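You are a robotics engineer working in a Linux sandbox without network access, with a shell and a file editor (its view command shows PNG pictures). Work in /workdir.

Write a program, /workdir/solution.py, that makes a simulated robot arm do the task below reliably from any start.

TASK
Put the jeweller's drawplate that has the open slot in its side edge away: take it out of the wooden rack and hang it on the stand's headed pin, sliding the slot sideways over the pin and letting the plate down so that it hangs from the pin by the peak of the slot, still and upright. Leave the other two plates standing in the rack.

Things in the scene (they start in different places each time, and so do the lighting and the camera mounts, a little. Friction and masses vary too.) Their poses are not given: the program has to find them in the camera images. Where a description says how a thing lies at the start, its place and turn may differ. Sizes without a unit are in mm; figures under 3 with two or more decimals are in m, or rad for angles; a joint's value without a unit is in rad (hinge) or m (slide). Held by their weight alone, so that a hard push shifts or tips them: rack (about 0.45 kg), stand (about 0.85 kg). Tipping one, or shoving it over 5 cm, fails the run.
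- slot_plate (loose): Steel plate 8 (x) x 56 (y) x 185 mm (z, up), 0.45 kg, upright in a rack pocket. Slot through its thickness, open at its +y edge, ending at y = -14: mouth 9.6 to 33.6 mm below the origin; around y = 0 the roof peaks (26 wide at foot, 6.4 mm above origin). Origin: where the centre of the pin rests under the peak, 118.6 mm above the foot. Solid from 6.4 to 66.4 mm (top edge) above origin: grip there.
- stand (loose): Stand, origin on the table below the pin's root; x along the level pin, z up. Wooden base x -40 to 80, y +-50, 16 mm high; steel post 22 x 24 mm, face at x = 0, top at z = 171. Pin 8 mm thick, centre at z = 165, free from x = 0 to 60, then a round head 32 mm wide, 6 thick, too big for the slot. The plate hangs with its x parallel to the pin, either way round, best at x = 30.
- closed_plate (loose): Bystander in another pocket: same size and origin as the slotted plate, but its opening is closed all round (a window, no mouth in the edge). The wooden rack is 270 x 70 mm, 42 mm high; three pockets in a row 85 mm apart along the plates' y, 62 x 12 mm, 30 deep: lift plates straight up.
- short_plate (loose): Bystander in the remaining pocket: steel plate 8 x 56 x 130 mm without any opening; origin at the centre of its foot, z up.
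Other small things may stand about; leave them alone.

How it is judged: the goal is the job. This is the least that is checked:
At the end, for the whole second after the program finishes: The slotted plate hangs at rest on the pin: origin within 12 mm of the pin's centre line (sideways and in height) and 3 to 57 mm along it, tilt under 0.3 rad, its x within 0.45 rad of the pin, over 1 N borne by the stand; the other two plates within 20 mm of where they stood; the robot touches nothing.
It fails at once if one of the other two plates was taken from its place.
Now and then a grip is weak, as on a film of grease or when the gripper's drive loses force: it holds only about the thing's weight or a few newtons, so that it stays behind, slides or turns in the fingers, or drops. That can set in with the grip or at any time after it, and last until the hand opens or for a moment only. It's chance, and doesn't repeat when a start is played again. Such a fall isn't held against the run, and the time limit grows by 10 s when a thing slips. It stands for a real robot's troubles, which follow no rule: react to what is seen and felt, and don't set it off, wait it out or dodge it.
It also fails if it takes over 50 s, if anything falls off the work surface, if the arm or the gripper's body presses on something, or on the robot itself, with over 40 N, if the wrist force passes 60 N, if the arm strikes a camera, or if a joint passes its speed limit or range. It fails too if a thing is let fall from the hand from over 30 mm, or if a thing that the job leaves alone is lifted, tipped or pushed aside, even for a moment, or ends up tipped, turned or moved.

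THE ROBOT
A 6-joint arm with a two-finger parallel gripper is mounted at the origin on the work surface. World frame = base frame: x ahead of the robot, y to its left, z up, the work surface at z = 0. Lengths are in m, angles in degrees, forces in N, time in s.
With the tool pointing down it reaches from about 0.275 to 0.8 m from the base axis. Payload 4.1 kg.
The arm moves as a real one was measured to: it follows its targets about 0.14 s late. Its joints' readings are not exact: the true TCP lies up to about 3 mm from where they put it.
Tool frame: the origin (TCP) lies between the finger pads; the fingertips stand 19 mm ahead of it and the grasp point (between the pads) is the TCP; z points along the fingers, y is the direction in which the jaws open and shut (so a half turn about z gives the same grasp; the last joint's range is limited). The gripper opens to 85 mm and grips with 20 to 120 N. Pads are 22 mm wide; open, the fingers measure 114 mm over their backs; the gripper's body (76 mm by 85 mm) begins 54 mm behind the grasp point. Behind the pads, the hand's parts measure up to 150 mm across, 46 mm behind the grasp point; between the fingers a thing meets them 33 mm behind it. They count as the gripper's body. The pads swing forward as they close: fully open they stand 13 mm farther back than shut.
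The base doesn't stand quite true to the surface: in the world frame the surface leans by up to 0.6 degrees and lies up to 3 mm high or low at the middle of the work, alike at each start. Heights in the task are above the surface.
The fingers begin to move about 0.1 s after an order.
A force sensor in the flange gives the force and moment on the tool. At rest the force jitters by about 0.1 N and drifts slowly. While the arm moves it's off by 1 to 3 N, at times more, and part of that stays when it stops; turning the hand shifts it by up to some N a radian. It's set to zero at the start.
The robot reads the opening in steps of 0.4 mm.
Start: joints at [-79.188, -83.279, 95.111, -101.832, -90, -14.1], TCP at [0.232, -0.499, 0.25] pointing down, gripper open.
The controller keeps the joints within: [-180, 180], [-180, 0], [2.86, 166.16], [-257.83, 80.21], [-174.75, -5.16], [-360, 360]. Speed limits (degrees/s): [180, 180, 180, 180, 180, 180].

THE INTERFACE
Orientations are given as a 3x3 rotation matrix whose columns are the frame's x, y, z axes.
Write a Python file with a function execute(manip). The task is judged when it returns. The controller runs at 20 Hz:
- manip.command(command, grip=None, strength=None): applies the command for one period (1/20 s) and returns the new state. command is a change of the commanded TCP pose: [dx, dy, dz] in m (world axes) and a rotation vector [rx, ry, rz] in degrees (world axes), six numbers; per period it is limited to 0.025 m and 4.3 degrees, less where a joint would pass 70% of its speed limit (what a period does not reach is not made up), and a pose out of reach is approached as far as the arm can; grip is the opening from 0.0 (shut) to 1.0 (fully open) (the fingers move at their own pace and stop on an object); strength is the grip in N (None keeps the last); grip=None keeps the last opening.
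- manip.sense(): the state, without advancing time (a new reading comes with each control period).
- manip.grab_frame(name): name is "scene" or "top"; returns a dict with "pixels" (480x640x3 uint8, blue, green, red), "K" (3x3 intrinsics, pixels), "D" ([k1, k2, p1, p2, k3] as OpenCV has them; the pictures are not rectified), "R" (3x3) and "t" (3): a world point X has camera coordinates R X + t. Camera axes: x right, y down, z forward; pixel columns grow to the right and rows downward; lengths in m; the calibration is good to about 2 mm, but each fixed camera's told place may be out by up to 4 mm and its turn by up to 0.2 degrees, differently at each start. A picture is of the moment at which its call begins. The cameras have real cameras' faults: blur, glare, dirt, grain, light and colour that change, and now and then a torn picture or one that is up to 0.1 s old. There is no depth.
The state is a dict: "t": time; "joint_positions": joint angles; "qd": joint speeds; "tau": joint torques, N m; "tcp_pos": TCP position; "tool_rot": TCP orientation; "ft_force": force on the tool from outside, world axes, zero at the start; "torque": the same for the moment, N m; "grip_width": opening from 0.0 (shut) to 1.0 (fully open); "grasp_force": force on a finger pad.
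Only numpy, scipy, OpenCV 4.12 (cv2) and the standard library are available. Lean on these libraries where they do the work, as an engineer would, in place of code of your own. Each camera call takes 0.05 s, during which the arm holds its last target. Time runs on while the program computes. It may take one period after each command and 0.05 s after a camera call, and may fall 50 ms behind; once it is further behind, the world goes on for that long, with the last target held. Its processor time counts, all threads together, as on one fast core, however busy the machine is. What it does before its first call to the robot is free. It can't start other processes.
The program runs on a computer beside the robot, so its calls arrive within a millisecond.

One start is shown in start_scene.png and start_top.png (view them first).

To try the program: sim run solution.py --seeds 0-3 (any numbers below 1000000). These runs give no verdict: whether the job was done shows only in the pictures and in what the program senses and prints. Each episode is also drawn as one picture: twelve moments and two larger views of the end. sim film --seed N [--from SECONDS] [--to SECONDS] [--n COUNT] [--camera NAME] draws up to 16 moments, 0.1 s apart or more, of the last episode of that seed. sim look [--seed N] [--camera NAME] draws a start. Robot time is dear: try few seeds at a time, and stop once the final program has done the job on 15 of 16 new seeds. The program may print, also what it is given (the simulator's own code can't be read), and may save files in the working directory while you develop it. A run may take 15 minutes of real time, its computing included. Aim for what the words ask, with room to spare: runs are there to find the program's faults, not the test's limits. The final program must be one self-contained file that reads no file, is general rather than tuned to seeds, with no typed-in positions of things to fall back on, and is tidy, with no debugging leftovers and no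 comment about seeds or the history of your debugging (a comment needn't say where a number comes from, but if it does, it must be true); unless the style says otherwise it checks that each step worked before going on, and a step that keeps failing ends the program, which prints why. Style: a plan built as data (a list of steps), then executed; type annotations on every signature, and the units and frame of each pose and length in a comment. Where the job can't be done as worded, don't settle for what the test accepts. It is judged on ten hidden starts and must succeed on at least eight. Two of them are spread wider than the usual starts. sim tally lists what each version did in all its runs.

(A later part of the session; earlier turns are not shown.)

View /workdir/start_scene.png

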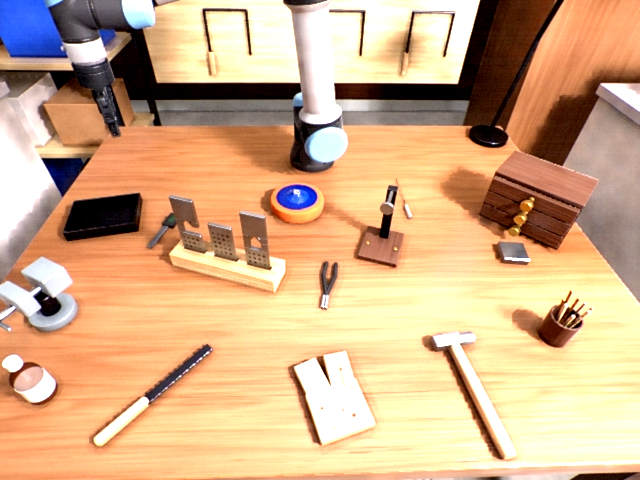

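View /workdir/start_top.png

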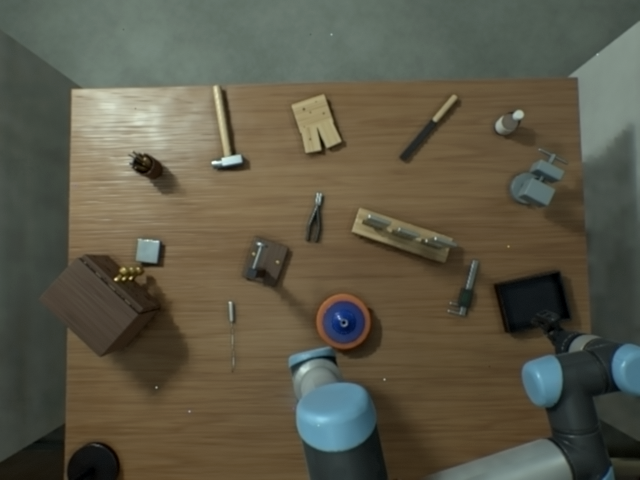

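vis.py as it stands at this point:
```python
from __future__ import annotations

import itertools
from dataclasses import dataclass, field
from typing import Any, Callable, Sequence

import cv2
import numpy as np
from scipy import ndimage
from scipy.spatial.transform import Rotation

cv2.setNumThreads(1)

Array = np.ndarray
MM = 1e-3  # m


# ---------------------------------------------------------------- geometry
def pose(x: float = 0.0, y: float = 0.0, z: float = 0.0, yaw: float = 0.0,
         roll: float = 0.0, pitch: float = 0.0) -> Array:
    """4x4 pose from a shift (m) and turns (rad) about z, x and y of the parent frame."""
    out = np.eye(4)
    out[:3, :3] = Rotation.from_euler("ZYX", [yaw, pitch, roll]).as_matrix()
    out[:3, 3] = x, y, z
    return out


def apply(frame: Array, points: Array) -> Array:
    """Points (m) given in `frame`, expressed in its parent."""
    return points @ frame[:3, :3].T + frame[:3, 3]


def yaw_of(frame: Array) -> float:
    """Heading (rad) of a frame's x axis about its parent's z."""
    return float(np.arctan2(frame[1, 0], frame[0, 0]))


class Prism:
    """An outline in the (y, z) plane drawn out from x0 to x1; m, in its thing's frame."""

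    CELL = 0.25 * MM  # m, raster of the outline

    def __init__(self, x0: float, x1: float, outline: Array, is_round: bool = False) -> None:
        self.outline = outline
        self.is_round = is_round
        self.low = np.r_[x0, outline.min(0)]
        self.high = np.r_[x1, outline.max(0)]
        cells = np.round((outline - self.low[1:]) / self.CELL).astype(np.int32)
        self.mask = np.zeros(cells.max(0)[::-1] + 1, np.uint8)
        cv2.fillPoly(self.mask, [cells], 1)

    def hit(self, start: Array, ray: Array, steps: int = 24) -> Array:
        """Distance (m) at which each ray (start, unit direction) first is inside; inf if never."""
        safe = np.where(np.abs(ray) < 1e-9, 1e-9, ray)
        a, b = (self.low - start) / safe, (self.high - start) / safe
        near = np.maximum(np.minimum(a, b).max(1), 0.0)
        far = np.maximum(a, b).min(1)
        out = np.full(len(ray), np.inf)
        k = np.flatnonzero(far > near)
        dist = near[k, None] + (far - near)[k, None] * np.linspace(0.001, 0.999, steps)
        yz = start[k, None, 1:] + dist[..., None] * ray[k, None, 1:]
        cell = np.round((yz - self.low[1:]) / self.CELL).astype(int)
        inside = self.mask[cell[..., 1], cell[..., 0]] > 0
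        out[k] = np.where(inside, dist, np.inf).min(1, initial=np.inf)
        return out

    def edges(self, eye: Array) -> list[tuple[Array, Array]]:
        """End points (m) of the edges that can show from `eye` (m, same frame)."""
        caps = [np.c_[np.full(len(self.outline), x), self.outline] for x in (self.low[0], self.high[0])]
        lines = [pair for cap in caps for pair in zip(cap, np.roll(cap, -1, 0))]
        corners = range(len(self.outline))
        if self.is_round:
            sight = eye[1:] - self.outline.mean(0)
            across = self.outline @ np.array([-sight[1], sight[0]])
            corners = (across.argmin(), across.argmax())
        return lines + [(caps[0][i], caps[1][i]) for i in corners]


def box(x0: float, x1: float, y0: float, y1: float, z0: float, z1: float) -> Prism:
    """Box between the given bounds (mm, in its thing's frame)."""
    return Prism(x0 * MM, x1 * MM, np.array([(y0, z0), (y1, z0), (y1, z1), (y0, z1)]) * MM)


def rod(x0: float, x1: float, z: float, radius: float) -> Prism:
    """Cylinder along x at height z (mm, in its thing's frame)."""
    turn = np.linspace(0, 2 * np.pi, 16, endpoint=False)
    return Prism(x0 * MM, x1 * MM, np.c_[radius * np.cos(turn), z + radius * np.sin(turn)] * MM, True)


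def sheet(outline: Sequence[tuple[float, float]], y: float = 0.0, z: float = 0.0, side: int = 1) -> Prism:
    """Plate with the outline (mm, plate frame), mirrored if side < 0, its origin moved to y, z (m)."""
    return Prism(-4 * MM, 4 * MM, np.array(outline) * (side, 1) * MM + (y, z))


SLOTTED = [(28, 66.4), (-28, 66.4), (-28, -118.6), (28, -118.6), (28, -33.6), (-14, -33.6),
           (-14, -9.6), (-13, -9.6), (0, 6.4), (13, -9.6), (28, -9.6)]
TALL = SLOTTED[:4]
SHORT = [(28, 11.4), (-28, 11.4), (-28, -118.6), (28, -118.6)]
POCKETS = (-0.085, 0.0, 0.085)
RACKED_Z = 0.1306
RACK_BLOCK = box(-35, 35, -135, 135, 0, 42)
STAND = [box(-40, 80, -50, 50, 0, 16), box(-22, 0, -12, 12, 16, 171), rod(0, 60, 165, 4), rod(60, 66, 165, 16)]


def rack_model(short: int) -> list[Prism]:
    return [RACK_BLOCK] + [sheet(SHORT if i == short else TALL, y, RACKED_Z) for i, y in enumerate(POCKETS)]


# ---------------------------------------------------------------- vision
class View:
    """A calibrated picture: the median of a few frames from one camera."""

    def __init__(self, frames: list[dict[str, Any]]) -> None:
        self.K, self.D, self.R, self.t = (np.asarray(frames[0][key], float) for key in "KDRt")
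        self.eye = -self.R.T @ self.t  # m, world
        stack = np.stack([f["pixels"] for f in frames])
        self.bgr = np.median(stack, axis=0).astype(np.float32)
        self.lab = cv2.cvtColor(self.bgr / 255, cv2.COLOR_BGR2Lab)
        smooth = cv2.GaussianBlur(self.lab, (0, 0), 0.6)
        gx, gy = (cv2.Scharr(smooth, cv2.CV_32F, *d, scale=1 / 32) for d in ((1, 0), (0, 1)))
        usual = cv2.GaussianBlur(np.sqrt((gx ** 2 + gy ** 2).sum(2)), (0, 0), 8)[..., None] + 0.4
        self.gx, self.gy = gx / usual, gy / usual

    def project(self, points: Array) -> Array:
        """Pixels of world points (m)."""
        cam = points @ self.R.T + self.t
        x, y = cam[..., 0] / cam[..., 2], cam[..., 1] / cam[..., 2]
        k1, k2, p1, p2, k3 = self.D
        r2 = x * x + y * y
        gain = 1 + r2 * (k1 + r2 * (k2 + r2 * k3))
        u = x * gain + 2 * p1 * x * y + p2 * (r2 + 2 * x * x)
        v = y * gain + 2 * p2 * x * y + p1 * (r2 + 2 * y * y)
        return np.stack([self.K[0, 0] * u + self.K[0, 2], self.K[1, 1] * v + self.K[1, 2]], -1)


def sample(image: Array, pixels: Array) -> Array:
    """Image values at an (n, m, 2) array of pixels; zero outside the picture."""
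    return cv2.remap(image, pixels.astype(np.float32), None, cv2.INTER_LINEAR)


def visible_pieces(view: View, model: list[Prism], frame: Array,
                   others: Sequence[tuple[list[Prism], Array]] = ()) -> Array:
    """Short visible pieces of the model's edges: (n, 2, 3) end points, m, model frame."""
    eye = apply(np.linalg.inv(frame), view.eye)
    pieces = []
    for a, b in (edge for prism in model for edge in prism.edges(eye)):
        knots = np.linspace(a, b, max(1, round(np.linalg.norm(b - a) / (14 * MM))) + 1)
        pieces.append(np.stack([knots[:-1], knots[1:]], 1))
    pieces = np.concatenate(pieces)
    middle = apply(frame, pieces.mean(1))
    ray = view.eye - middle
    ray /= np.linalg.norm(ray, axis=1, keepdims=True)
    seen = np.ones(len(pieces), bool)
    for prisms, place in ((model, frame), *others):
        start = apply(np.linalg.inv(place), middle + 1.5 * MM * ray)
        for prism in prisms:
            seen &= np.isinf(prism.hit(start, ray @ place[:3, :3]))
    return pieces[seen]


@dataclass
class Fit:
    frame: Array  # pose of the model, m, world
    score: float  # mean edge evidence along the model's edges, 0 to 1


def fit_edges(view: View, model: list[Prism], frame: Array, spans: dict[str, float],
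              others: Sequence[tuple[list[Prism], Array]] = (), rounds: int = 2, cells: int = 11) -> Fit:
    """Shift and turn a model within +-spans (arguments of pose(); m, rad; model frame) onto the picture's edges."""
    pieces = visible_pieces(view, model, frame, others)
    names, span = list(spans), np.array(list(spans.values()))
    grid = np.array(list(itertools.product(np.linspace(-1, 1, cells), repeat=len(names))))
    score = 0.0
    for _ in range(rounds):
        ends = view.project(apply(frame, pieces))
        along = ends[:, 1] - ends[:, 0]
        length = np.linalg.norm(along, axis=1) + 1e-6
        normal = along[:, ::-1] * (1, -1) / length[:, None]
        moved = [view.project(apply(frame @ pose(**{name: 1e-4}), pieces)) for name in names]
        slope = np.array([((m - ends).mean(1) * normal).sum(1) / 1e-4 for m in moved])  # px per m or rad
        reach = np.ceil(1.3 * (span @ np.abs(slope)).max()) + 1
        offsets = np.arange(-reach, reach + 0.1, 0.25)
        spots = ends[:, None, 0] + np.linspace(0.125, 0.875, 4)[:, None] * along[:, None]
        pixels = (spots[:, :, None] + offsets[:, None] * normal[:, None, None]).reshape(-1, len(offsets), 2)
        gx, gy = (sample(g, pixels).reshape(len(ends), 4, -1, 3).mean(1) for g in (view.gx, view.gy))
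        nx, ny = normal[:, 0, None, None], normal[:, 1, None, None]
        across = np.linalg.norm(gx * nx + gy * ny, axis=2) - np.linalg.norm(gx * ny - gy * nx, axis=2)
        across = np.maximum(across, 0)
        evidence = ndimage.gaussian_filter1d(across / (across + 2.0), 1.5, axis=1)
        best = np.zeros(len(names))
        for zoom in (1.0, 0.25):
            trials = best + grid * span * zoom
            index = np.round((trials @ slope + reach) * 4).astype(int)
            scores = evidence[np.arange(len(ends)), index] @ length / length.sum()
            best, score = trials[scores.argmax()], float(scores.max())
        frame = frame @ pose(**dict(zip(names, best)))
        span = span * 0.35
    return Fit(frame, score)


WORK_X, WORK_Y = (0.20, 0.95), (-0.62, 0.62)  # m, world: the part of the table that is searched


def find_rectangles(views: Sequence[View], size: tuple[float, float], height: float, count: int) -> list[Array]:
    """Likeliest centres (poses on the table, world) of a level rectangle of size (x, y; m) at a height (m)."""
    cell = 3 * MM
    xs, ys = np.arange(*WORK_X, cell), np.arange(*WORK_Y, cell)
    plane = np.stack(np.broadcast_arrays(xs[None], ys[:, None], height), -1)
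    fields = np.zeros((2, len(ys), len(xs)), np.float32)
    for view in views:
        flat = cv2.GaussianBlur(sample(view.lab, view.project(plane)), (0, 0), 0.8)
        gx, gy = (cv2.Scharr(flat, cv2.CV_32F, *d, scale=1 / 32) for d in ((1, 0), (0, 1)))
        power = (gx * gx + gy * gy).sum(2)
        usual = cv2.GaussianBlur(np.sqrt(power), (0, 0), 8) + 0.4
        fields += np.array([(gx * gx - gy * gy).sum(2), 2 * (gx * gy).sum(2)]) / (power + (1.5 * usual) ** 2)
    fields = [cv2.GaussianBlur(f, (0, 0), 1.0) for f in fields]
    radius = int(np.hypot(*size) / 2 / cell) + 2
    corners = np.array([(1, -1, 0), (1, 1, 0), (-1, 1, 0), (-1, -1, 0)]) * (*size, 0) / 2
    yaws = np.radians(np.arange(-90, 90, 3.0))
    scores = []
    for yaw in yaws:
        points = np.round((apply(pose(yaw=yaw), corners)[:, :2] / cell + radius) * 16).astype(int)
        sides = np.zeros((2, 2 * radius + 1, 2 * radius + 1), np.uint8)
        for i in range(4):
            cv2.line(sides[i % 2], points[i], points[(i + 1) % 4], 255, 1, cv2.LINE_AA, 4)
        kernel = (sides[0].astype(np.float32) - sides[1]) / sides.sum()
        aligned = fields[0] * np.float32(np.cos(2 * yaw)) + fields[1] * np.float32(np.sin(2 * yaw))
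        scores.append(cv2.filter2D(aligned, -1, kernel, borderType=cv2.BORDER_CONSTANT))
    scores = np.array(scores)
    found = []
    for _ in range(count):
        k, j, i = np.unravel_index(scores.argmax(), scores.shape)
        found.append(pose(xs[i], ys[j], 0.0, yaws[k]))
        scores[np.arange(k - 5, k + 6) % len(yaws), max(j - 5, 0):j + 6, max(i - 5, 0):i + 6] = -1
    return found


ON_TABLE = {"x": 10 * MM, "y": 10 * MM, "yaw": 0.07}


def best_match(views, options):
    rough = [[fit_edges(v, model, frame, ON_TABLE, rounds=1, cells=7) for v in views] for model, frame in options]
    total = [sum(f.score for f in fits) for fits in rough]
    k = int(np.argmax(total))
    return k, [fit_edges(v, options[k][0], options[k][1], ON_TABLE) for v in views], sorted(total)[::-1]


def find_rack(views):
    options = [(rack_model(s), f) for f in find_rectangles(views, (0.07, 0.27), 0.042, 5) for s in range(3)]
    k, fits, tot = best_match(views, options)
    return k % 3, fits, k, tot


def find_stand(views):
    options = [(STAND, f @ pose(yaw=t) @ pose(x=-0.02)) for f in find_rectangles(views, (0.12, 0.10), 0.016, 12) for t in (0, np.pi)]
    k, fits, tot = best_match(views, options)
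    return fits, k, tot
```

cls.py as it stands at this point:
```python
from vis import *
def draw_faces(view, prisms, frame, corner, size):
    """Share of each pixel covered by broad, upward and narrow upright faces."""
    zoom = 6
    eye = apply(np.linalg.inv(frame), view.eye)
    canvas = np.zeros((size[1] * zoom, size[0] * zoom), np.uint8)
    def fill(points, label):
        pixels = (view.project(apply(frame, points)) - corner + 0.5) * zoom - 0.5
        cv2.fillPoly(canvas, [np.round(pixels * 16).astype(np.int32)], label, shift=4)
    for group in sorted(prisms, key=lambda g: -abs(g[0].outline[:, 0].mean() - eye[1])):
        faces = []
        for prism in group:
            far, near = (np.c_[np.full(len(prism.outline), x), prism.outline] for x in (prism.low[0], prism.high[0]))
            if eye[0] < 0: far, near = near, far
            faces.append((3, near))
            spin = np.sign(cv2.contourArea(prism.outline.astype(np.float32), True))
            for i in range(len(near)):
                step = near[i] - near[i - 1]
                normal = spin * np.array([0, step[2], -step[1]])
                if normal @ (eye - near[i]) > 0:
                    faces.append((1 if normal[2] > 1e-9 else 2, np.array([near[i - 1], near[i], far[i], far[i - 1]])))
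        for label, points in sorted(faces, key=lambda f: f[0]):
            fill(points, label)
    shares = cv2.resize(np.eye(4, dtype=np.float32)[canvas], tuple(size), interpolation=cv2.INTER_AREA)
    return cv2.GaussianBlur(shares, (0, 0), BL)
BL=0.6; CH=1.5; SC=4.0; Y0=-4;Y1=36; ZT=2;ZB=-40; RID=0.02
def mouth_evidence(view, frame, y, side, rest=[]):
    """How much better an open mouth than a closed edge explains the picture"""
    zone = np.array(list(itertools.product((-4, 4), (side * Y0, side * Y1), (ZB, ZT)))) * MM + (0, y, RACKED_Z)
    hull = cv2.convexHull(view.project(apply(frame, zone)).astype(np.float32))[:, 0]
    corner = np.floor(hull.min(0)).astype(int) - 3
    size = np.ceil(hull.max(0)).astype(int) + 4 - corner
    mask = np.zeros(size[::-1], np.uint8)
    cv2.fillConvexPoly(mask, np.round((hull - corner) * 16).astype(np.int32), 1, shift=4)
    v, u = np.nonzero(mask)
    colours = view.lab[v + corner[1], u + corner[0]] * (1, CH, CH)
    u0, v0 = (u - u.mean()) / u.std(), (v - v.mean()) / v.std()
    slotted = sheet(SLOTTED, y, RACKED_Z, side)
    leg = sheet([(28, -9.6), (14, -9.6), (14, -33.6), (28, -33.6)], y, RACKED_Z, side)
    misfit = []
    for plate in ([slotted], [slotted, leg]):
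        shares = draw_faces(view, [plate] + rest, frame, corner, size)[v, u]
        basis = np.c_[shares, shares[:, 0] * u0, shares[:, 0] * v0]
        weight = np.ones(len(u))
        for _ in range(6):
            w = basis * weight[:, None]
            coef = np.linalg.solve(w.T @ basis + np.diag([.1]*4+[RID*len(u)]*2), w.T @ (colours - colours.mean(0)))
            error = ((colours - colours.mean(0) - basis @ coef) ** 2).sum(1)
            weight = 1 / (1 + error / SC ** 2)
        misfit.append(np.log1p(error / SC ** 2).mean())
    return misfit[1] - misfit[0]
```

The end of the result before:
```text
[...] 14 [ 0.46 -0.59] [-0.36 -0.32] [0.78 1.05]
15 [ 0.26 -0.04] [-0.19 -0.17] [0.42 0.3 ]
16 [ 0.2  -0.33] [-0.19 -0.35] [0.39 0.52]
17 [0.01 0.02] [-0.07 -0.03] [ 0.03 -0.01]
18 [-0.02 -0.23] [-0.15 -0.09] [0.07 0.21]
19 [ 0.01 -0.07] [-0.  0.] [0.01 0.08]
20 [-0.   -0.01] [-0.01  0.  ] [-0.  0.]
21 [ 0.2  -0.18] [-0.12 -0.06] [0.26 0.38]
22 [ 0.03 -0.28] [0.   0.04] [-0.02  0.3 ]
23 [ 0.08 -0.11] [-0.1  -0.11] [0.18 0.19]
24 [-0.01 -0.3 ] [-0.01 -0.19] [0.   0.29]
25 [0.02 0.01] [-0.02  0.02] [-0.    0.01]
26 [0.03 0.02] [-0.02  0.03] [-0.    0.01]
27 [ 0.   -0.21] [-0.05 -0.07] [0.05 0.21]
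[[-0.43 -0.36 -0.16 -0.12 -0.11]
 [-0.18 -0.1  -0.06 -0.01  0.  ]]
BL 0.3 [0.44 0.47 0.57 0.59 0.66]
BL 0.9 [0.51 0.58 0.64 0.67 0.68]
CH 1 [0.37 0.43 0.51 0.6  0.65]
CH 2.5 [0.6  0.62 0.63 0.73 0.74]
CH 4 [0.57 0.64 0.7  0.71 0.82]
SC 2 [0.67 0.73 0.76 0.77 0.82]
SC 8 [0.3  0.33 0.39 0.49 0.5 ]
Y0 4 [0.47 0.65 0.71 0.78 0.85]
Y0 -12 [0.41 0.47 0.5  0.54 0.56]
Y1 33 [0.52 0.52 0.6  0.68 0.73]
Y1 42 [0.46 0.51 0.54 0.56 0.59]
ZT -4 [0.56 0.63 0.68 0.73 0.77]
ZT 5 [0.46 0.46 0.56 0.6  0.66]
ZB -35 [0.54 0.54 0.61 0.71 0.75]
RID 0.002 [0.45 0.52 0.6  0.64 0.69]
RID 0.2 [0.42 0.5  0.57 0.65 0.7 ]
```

```bash
cd /workdir; cat > kin.py <<'E'
import numpy as np
def fk(q):
    d=[.1625,0,0,.1333,.0997,.0996];a=[0,-.425,-.3922,0,0,0];al=[np.pi/2,0,0,np.pi/2,-np.pi/2,0]
    T=np.diag([-1.,-1,1,1]);out=[]
    for i in range(6):
        c,s=np.cos(q[i]),np.sin(q[i]);ca,sa=np.cos(al[i]),np.sin(al[i])
        T=T@np.array([[c,-s*ca,s*sa,a[i]*c],[s,c*ca,-c*sa,a[i]*s],[0,sa,ca,d[i]],[0,0,0,1]]);out.append(T)
    return out
if __name__=='__main__':
    np.set_printoptions(precision=4,suppress=True)
    F=fk(np.radians([-79.188,-83.279,95.111,-101.832,-90,-14.1]));print(F[-1],[f[:3,3] for f in F])
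    L=F[-1][2,3]-.2503
    for z in (.17,.25,.33,.375): print(z,L,np.hypot(np.sqrt(.81**2-(z+L+.0996-.1625)**2)+.0997,.1333))
E
python3 kin.py
```

```text
[[-0.907  -0.4212  0.      0.231 ]
 [-0.4212  0.907   0.     -0.4988]
 [-0.      0.     -1.      0.4046]
 [ 0.      0.      0.      1.    ]] [array([0.    , 0.    , 0.1625]), array([ 0.0093, -0.0489,  0.5846]), array([ 0.0813, -0.4259,  0.5042]), array([ 0.2123, -0.4009,  0.5042]), array([ 0.231 , -0.4988,  0.5042]), array([ 0.231 , -0.4988,  0.4046])]
0.17 0.154261568022853 0.8765694784273443
0.25 0.154261568022853 0.8448382650390689
0.33 0.154261568022853 0.802622950266869
0.375 0.154261568022853 0.773545932062535
```

```bash
cd /workdir; cat > exp1.py <<'E'
exec(open('vis.py').read().replace('from __future__ import annotations',''))
exec(open('cls.py').read().replace('from vis import *',''))
import pickle,time
np.set_printoptions(precision=2,suppress=True,linewidth=200)
def execute(manip):
    LOG=[];FR={}
    st=manip.sense()
    def cur():
        T=np.eye(4);T[:3,:3]=st['tool_rot'];T[:3,3]=st['tcp_pos'];return T
    tgt=cur(); tag=''
    def tick(g,grip=None,strength=None):
        nonlocal st,tgt
        d=np.r_[g[:3,3]-tgt[:3,3],Rotation.from_matrix(g[:3,:3]@tgt[:3,:3].T).as_rotvec(degrees=True)]
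        st=manip.command(d,grip,strength);tgt=g.copy();LOG.append((tag,tgt.copy(),st))
    def wait(n,grip=None,strength=None):
        for _ in range(n):tick(tgt,grip,strength)
    def move(g,v=.25):
        a=tgt.copy();rv=Rotation.from_matrix(g[:3,:3]@a[:3,:3].T).as_rotvec()
        L=np.linalg.norm(g[:3,3]-a[:3,3]);n=int(20*max(L/v,np.linalg.norm(rv),np.sqrt(L*5),.3))+1
        for i in range(1,n+1):
            s=i/n;s=s*s*(3-2*s);T=np.eye(4);T[:3,3]=a[:3,3]+s*(g[:3,3]-a[:3,3]);T[:3,:3]=Rotation.from_rotvec(rv*s).as_matrix()@a[:3,:3];tick(T)
        wait(7)
    def look(n,k=3):
        f=[manip.grab_frame(n) for _ in range(k)];FR[tag+n]=(f,cur());return View(f)
    V=[look('scene',5),look('top',5)]
    sh,rf,_,_=find_rack(V);sf,_,_=find_stand(V)
    def fuse(f):
        a,b=f[0].frame,f[1].frame
        return pose(.3*a[0,3]+.7*b[0,3],.5*(a[1,3]+b[1,3]),0,yaw_of(a))
    rack,stand=fuse(rf),fuse(sf)
    p=max((q for q in range(3) if q!=sh),key=lambda q:mouth_evidence(V[0],rf[0].frame,POCKETS[q],1))
    plate=rack@pose(y=POCKETS[p],z=RACKED_Z)
    G=np.array([[0,-1,0,0],[-1,0,0,0],[0,0,-1,.0414],[0,0,0,1.]])
    tag='go';wait(1,.55);print('t',st['t']);move(pose(z=.1)@plate@G,.3);move(plate@G,.15)
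    tag='close';wait(16,0,20);tag='firm';wait(10,0,100);look('scene')
    tag='lift';move(pose(z=.02)@plate@G,.1);look('scene');move(pose(z=.203)@plate@G)
    tag='carry';move(stand@pose(.03,-.045,.3336)@G);look('scene');look('top')
    tag='down';move(stand@pose(.03,-.045,.1346+.012)@G);look('scene')
    tag='touch';f0=st['ft_force'].copy()
    for i in range(60):
        tick(pose(z=-.0004)@tgt)
        if st['ft_force'][2]-f0[2]>3:break
    zc=st['tcp_pos'][2];wait(8);look('scene');print('contact',(zc-.176)*1e3)
    tag='up';move(stand@pose(.03,-.045,.1866+zc-.176)@G,.1);look('scene')
    pickle.dump((LOG,FR,rack,stand,plate,rf[0].frame,sf[0].frame),open('data/e_%d.pkl'%time.time_ns(),'wb'))
    for tag,T,s in LOG[::1]:
        if tag in('close','firm','touch') or round(s['t']*20)%6==0: print(tag,'%.2f'%s['t'],(s['tcp_pos']-T[:3,3])*1e3,s['ft_force'],s['torque'],'%.1f %.0f'%(s['grip_width']*85,s['grasp_force']))
E
sim run exp1.py --seeds 1 | cut -c1-150
```

```text
seed 1: ran (16.98 s, 1.28 s of it while the program computed)
  peaks (forces smoothed over 0.04 s; joint_speed as a share of its limit): {'wrist_N': 7.03, 'joint_speed': 0.37}
  printed:
    t 1.8333
    contact 1.0377317326465407
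    go 2.08 [ -7.34 -13.17  -0.57] [ 0.32  0.25 -0.31] [-0.1   0.05 -0.  ] 58.7 0
    go 2.38 [-17.62 -32.39  -1.12] [-0.05  0.09  0.56] [-0.07  0.05 -0.  ] 46.8 0
    go 2.68 [-24.06 -45.2   -1.45] [-0.43 -1.97  1.29] [-0.04  0.03 -0.01] 46.8 0
    go 2.98 [-26.95 -51.41  -1.7 ] [-1.9  -0.59 -0.64] [-0.02  0.01 -0.01] 46.8 0
    go 3.28 [-26.61 -50.98  -1.66] [ 0.21  0.51 -1.14] [ 0.01  0.   -0.03] 46.8 0
    go 3.58 [-22.82 -43.52  -1.26] [-1.68 -0.95 -2.56] [ 0.05 -0.02 -0.01] 46.8 0
    go 3.88 [-15.32 -28.88  -0.82] [-1.16 -0.52 -0.41] [ 0.07 -0.04 -0.01] 46.8 0
    go 4.18 [-4.03 -7.45 -0.29] [-0.9  -0.41  0.  ] [ 0.1  -0.07 -0.01] 46.8 0
    go 4.48 [-0.07 -0.11 -0.03] [-1.6  -0.83 -0.26] [ 0.    0.   -0.02] 46.8 0
    go 4.78 [ 0.19  0.01 17.33] [-0.95 -0.94  0.63] [-0.01  0.01 -0.02] 46.8 0
    go 5.08 [ 0.28 -0.   23.93] [-1.98  0.68  0.23] [-0.01 -0.   -0.02] 46.8 0
    go 5.38 [-0.13 -0.01  2.66] [-1.39 -0.85 -0.78] [-0.01 -0.   -0.02] 46.8 0
    close 5.68 [-0.    0.01  0.03] [-1.36 -0.57  0.26] [-0.02 -0.   -0.02] 46.8 0
    close 5.73 [-0. -0.  0.] [-1.33 -0.49  0.46] [-0.01 -0.   -0.02] 46.8 0
    close 5.78 [0.   0.01 0.01] [-1.17 -0.57  0.12] [-0.01 -0.01 -0.03] 40.9 0
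    close 5.83 [-0. -0. -0.] [-1.39 -0.66  0.38] [-0.    0.   -0.02] 33.5 0
    close 5.88 [-0.  0. -0.] [-1.42 -0.49  0.24] [-0.01 -0.   -0.02] 26.2 0
    close 5.93 [-0.    0.01 -0.01] [-1.28 -0.72  0.21] [ 0.    0.   -0.02] 18.5 0
    close 5.98 [-0.    0.01  0.  ] [-1.5  -0.63  0.46] [-0.01 -0.   -0.02] 11.2 0
    close 6.03 [0.02 0.   0.03] [-0.39 -0.66  0.88] [ 0.02 -0.13 -0.02] 7.7 25
    close 6.08 [0.02 0.01 0.03] [-0.99 -0.68  0.72] [ 0.   -0.03 -0.02] 7.7 25
    close 6.13 [0.02 0.01 0.03] [-0.81 -0.38  0.62] [ 0.01 -0.04 -0.03] 7.7 25
    close 6.18 [0.03 0.01 0.03] [-1.02 -0.62  0.66] [ 0.01 -0.03 -0.02] 7.7 25
    close 6.23 [0.02 0.01 0.03] [-0.84 -0.46  0.29] [-0.   -0.03 -0.02] 7.7 25
    close 6.28 [0.02 0.01 0.03] [-1.09 -0.46  0.25] [ 0.   -0.03 -0.03] 7.7 25
    close 6.33 [0.02 0.   0.03] [-1.27 -0.12  0.54] [-0.   -0.03 -0.02] 7.7 25
    close 6.38 [0.02 0.01 0.03] [-1.18 -0.41  0.44] [ 0.01 -0.03 -0.02] 7.7 25
    close 6.43 [0.02 0.01 0.04] [-0.79 -0.11  0.8 ] [-0.01 -0.04 -0.03] 7.7 25
    firm 6.48 [0.09 0.02 0.15] [-0.85 -0.52  1.03] [ 0.03 -0.05  0.  ] 6.6 99
    firm 6.53 [0.09 0.01 0.15] [-0.85 -0.45  1.45] [ 0.04 -0.07 -0.01] 6.6 99
    firm 6.58 [0.09 0.01 0.14] [-0.71 -0.68  1.72] [ 0.03 -0.06 -0.01] 6.6 99
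    firm 6.63 [0.09 0.01 0.15] [-0.62 -0.37  1.6 ] [ 0.03 -0.07 -0.01] 6.6 99
    firm 6.68 [0.1  0.01 0.15] [-0.72 -0.58  1.43] [ 0.03 -0.06 -0.01] 6.6 99
    firm 6.73 [0.09 0.01 0.15] [-0.89 -0.56  1.75] [ 0.02 -0.08 -0.01] 6.6 99
    firm 6.78 [0.08 0.01 0.15] [-0.61 -0.69  1.65] [ 0.03 -0.08 -0.01] 6.6 99
    firm 6.83 [0.09 0.02 0.15] [-0.67 -0.67  1.66] [ 0.04 -0.07 -0.  ] 6.6 99
    firm 6.88 [0.09 0.02 0.15] [-0.71 -0.23  1.73] [ 0.04 -0.07 -0.01] 6.6 99
    firm 6.93 [0.09 0.02 0.15] [-0.8  -0.35  1.52] [ 0.04 -0.07  0.01] 6.6 99
    lift 7.18 [-0.05  0.01 -3.71] [-1.17 -0.74 -4.83] [-0.03 -0.06 -0.01] 6.6 98
    lift 7.48 [-0.12  0.01 -4.18] [-1.04 -0.35 -3.76] [ 0.02 -0.02 -0.02] 6.6 98
    lift 7.78 [-0.2   0.02 -0.51] [-0.77 -0.85 -4.93] [ 0.01 -0.01 -0.  ] 6.6 98
    lift 8.08 [ -0.35   0.02 -10.01] [-1.22 -0.32 -5.68] [ 0.02 -0.01 -0.02] 6.6 98
    lift 8.38 [  0.01   0.   -33.33] [-1.49 -0.42 -4.46] [ 0.03 -0.01 -0.02] 6.6 98
    lift 8.68 [  0.45  -0.   -32.14] [-0.71 -0.16 -5.83] [ 0.02 -0.01 -0.01] 6.6 98
    lift 8.98 [ 0.2  -0.01 -6.31] [-1.16 -0.62 -3.81] [ 0.03 -0.01 -0.01] 6.6 98
    lift 9.28 [-0.07  0.01 -0.57] [-0.86 -0.29 -4.84] [ 0.02 -0.02 -0.03] 6.6 98
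    carry 9.58 [-4.77 25.47 -0.42] [-2.12  2.51 -3.3 ] [ 0.26  0.04 -0.03] 6.6 98
    carry 9.88 [-7.61 43.15 -0.46] [-1.14 -0.58 -4.13] [ 0.09  0.02 -0.02] 6.6 98
    carry 10.18 [-6.7  38.63 -0.43] [-2.01  0.06 -2.42] [-0.09 -0.03 -0.03] 6.6 98
    carry 10.48 [-2.07 11.54 -0.65] [-0.91 -2.58 -4.12] [-0.28 -0.06 -0.04] 6.6 98
    carry 10.78 [-0.1   0.18 -0.59] [-2.18 -0.32 -4.93] [ 0.   -0.01 -0.02] 6.6 98
    down 11.38 [ 0.11 -0.05 19.32] [-2.17 -0.74 -2.29] [ 0.    0.01 -0.03] 6.6 98
    down 11.68 [ 0.4  -0.18 35.58] [-3.75 -2.34 -4.48] [ 0.    0.   -0.04] 6.6 98
    down 11.98 [ 0.14 -0.06 25.45] [-1.61 -2.82 -5.53] [-0.   -0.01 -0.04] 6.6 98
    down 12.28 [-0.27  0.13  0.86] [-2.36 -0.91 -4.79] [-0.   -0.02 -0.03] 6.6 98
    touch 12.68 [-0.2   0.1  -0.13] [-2.48 -0.96 -3.82] [-0.01 -0.01 -0.04] 6.6 98
    touch 12.73 [-0.19  0.1   0.18] [-2.7  -1.06 -3.48] [-0.01  0.01 -0.03] 6.6 98
    touch 12.78 [-0.19  0.1   0.38] [-2.96 -0.83 -3.88] [-0.    0.01 -0.04] 6.6 98
    touch 12.83 [-0.19  0.1   0.45] [-2.4  -1.01 -4.16] [-0.    0.   -0.03] 6.6 98
    touch 12.88 [-0.2  0.1  0.5] [-2.17 -0.92 -4.14] [-0.    0.01 -0.03] 6.6 98
    touch 12.93 [-0.2   0.09  0.51] [-2.15 -0.56 -4.23] [ 0.   -0.   -0.03] 6.6 98
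    touch 12.98 [-0.2   0.11  0.52] [-1.92 -1.31 -4.36] [ 0.01 -0.   -0.03] 6.6 98
    touch 13.03 [-0.2   0.11  0.53] [-2.3  -1.04 -3.84] [-0.01 -0.01 -0.03] 6.6 98
    touch 13.08 [-0.2   0.11  0.53] [-2.46 -0.61 -4.25] [ 0.01 -0.01 -0.03] 6.6 98
    touch 13.13 [-0.2   0.11  0.53] [-2.32 -1.01 -3.7 ] [ 0.    0.   -0.04] 6.6 98
    touch 13.18 [-0.21  0.11  0.52] [-2.49 -0.81 -4.21] [ 0.01 -0.   -0.03] 6.6 98
    touch 13.23 [-0.2   0.11  0.53] [-2.29 -0.91 -4.11] [ 0.01 -0.   -0.04] 6.6 98
    touch 13.28 [-0.21  0.1   0.53] [-1.98 -0.33 -4.14] [ 0.   -0.01 -0.03] 6.6 98
    touch 13.33 [-0.21  0.11  0.52] [-2.06 -0.57 -4.23] [ 0.01 -0.01 -0.02] 6.6 98
    touch 13.38 [-0.21  0.1   0.53] [-2.24 -0.48 -4.22] [ 0.    0.   -0.03] 6.6 98
    touch 13.43 [-0.21  0.11  0.52] [-2.31 -0.69 -4.06] [ 0.    0.   -0.03] 6.6 98
    touch 13.48 [-0.2   0.11  0.53] [-2.35 -0.96 -4.08] [-0.    0.   -0.03] 6.6 98
    touch 13.53 [-0.21  0.11  0.52] [-2.24 -0.65 -4.02] [ 0.   -0.01 -0.03] 6.6 98
    touch 13.58 [-0.21  0.11  0.52] [-2.81 -1.02 -4.31] [ 0.01 -0.   -0.03] 6.6 98
    touch 13.63 [-0.21  0.11  0.53] [-2.36 -1.22 -4.69] [ 0.01  0.01 -0.03] 6.6 98
    touch 13.68 [-0.21  0.11  0.53] [-1.95 -0.86 -4.65] [ 0.   -0.   -0.03] 6.6 98
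    touch 13.73 [-0.21  0.11  0.52] [-2.37 -0.53 -4.55] [ 0.   -0.   -0.04] 6.6 98
    touch 13.78 [-0.21  0.11  0.52] [-2.3  -0.77 -4.79] [ 0.01 -0.   -0.03] 6.6 98
    touch 13.83 [-0.2   0.11  0.53] [-1.75 -0.91 -5.01] [ 0.01 -0.02 -0.03] 6.6 98
    touch 13.88 [-0.21  0.11  0.53] [-2.14 -0.88 -4.75] [ 0.01  0.   -0.03] 6.6 98
    touch 13.93 [-0.21  0.11  0.53] [-2.54 -0.44 -4.81] [ 0.02 -0.   -0.04] 6.6 98
    touch 13.98 [-0.21  0.11  0.52] [-2.4  -0.47 -4.22] [ 0.02  0.   -0.04] 6.6 98
    touch 14.03 [-0.21  0.11  0.53] [-2.3  -0.55 -4.68] [ 0.   -0.01 -0.03] 6.6 98
    touch 14.08 [-0.16  0.08  0.64] [-3.16 -0.43  0.17] [ 0.08  0.27 -0.04] 6.6 98
    touch 14.13 [-0.05  0.02  0.58] [-3.88 -0.19  3.77] [ 0.2   0.52 -0.03] 6.6 99
    touch 14.18 [ 0.   -0.01  0.55] [-3.55 -0.33  6.14] [ 0.29  0.71 -0.04] 6.6 99
    touch 14.23 [ 0.03 -0.02  0.53] [-4.12  0.04  6.47] [ 0.33  0.78 -0.03] 6.6 99
    touch 14.28 [ 0.04 -0.01  0.52] [-4.34  0.27  6.87] [ 0.35  0.82 -0.04] 6.6 99
    touch 14.33 [ 0.05 -0.01  0.52] [-4.39 -0.31  6.82] [ 0.34  0.85 -0.03] 6.6 100
    touch 14.38 [ 0.05 -0.02  0.52] [-4.65 -0.07  6.88] [ 0.36  0.86 -0.04] 6.6 100
    touch 14.43 [ 0.05 -0.02  0.53] [-4.49  0.06  6.67] [ 0.36  0.86 -0.03] 6.6 100
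    touch 14.48 [ 0.05 -0.02  0.52] [-4.72  0.31  6.78] [ 0.36  0.86 -0.04] 6.6 100
    up 14.68 [ 0.05 -0.02 -0.69] [-4.34  0.09  6.26] [ 0.34  0.79 -0.02] 6.6 99
    up 14.98 [ -0.2    0.1  -18.28] [-2.07 -1.63 -4.64] [ 0.01 -0.01 -0.01] 6.6 98
    up 15.28 [-0.    0.01 -2.87] [-2.69 -0.4  -4.66] [ 0.01 -0.01 -0.04] 6.6 98
seed 1 drawn, picture: /workdir/pics/film_29_1.png
1 run
```

```bash
cd /workdir; cat > t4.py <<'E'
from vis import *; import pickle,glob
LOG,FR,rack,stand,plate,rs,ss=pickle.load(open(sorted(glob.glob('data/e_*'))[-1],'rb'))
G=np.array([[0,-1,0,0],[-1,0,0,0],[0,0,-1,.0414],[0,0,0,1.]]);T=[]
for k,(f,tool) in FR.items():
    if k in('scene','top'):continue
    v=View(f);fr=tool@np.linalg.inv(G);s=4;w,h=55,80
    o=np.round(v.project(fr[:3,3])-(w,h))
    im=cv2.warpAffine(v.bgr.astype(np.uint8),np.array([[s,0,-o[0]*s],[0,s,-o[1]*s]],float),(2*w*s,2*h*s),flags=cv2.INTER_CUBIC)
    cv2.putText(im,k,(2,14),0,.5,(255,0,0),2);T.append(im)
T.append(T[0]*0)
cv2.imwrite('v.png',np.vstack([np.hstack(T[:4]),np.hstack(T[4:8])]))
E
python3 t4.py
```

View /workdir/v.png

View /workdir/pics/film_29_1.png

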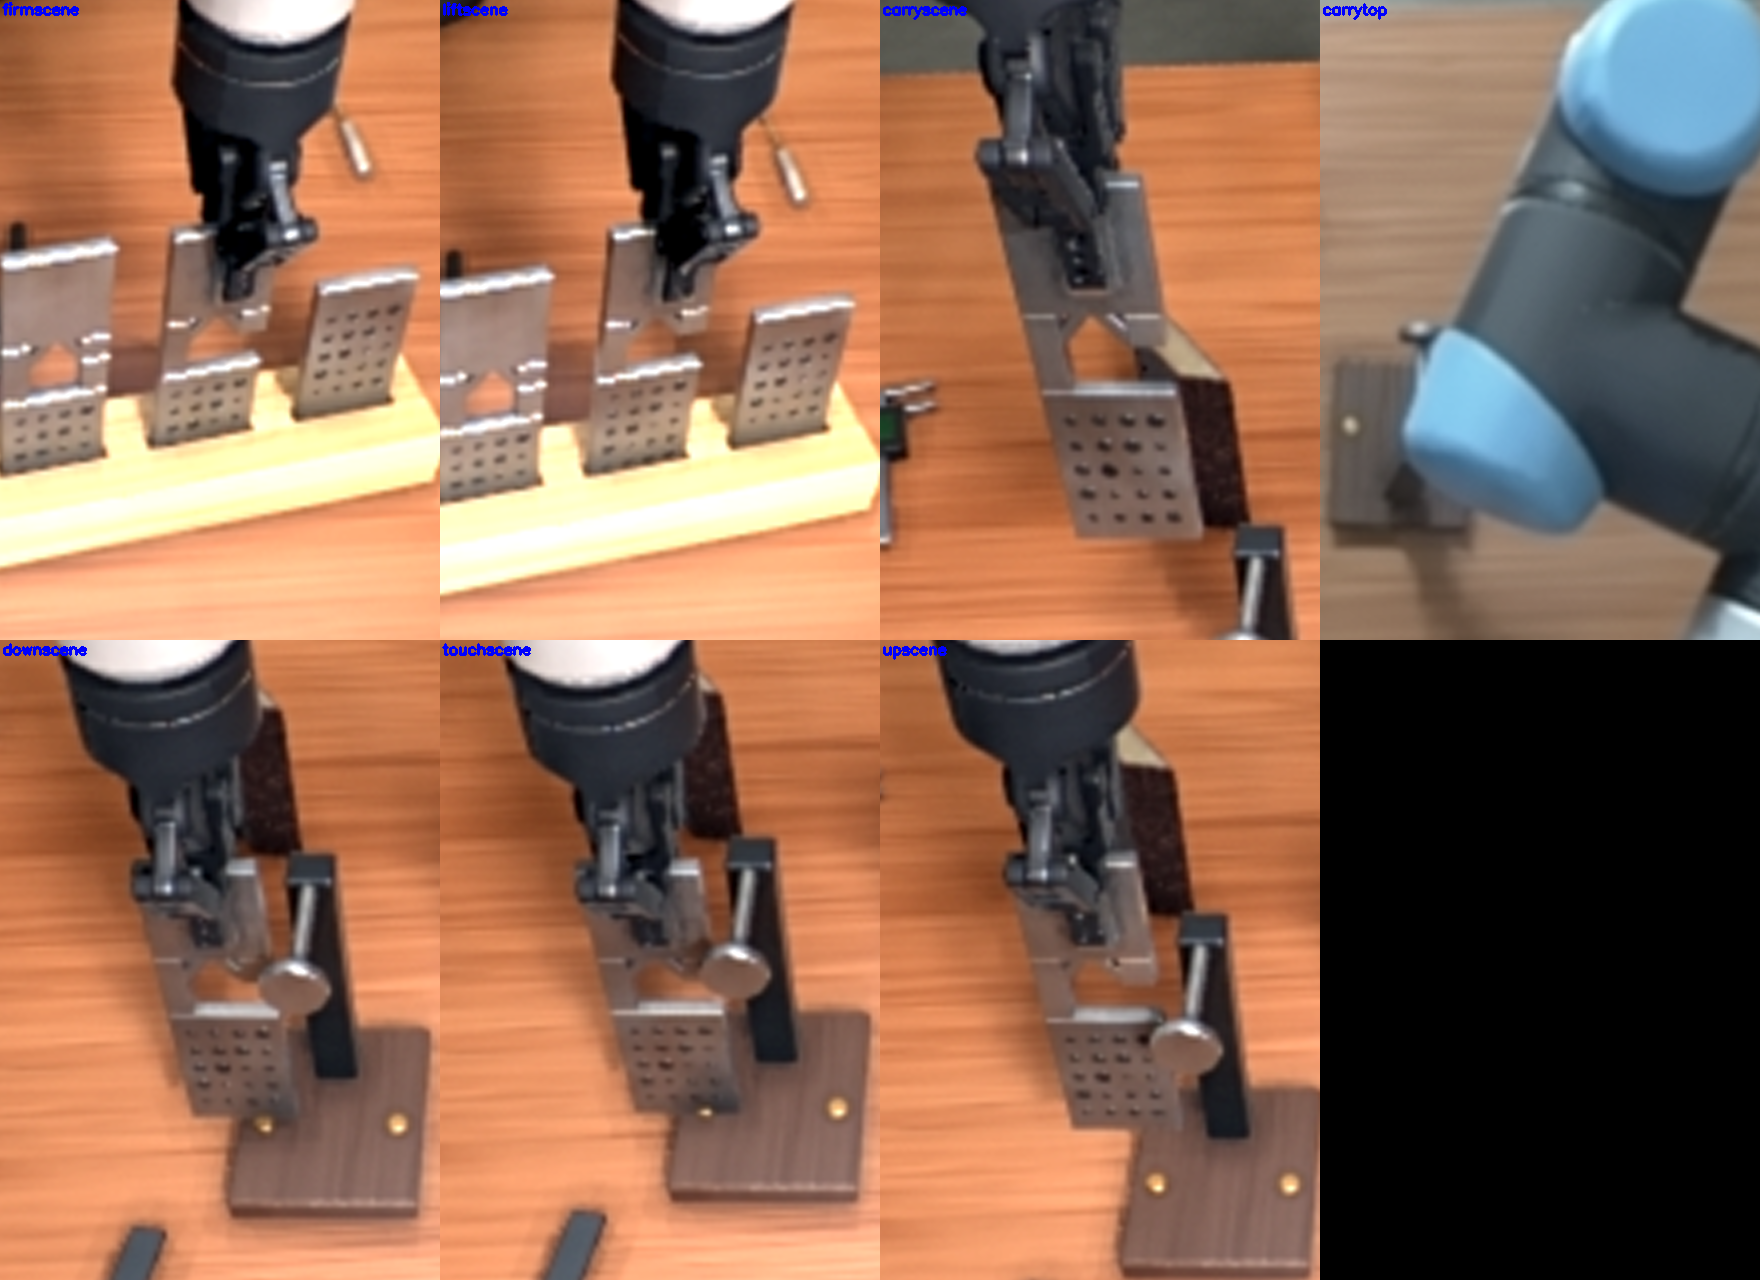

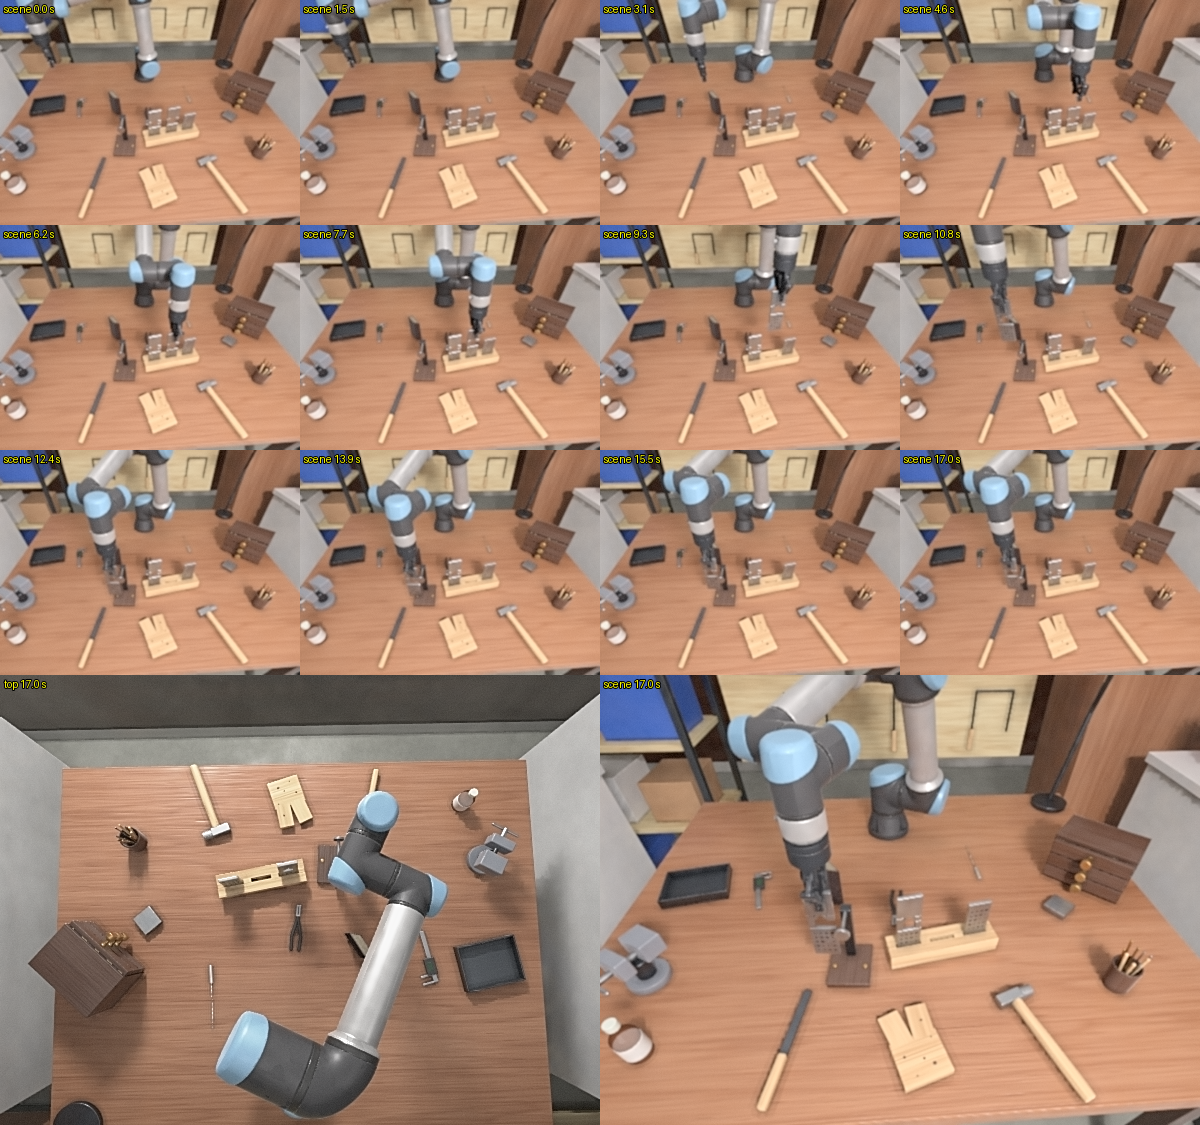

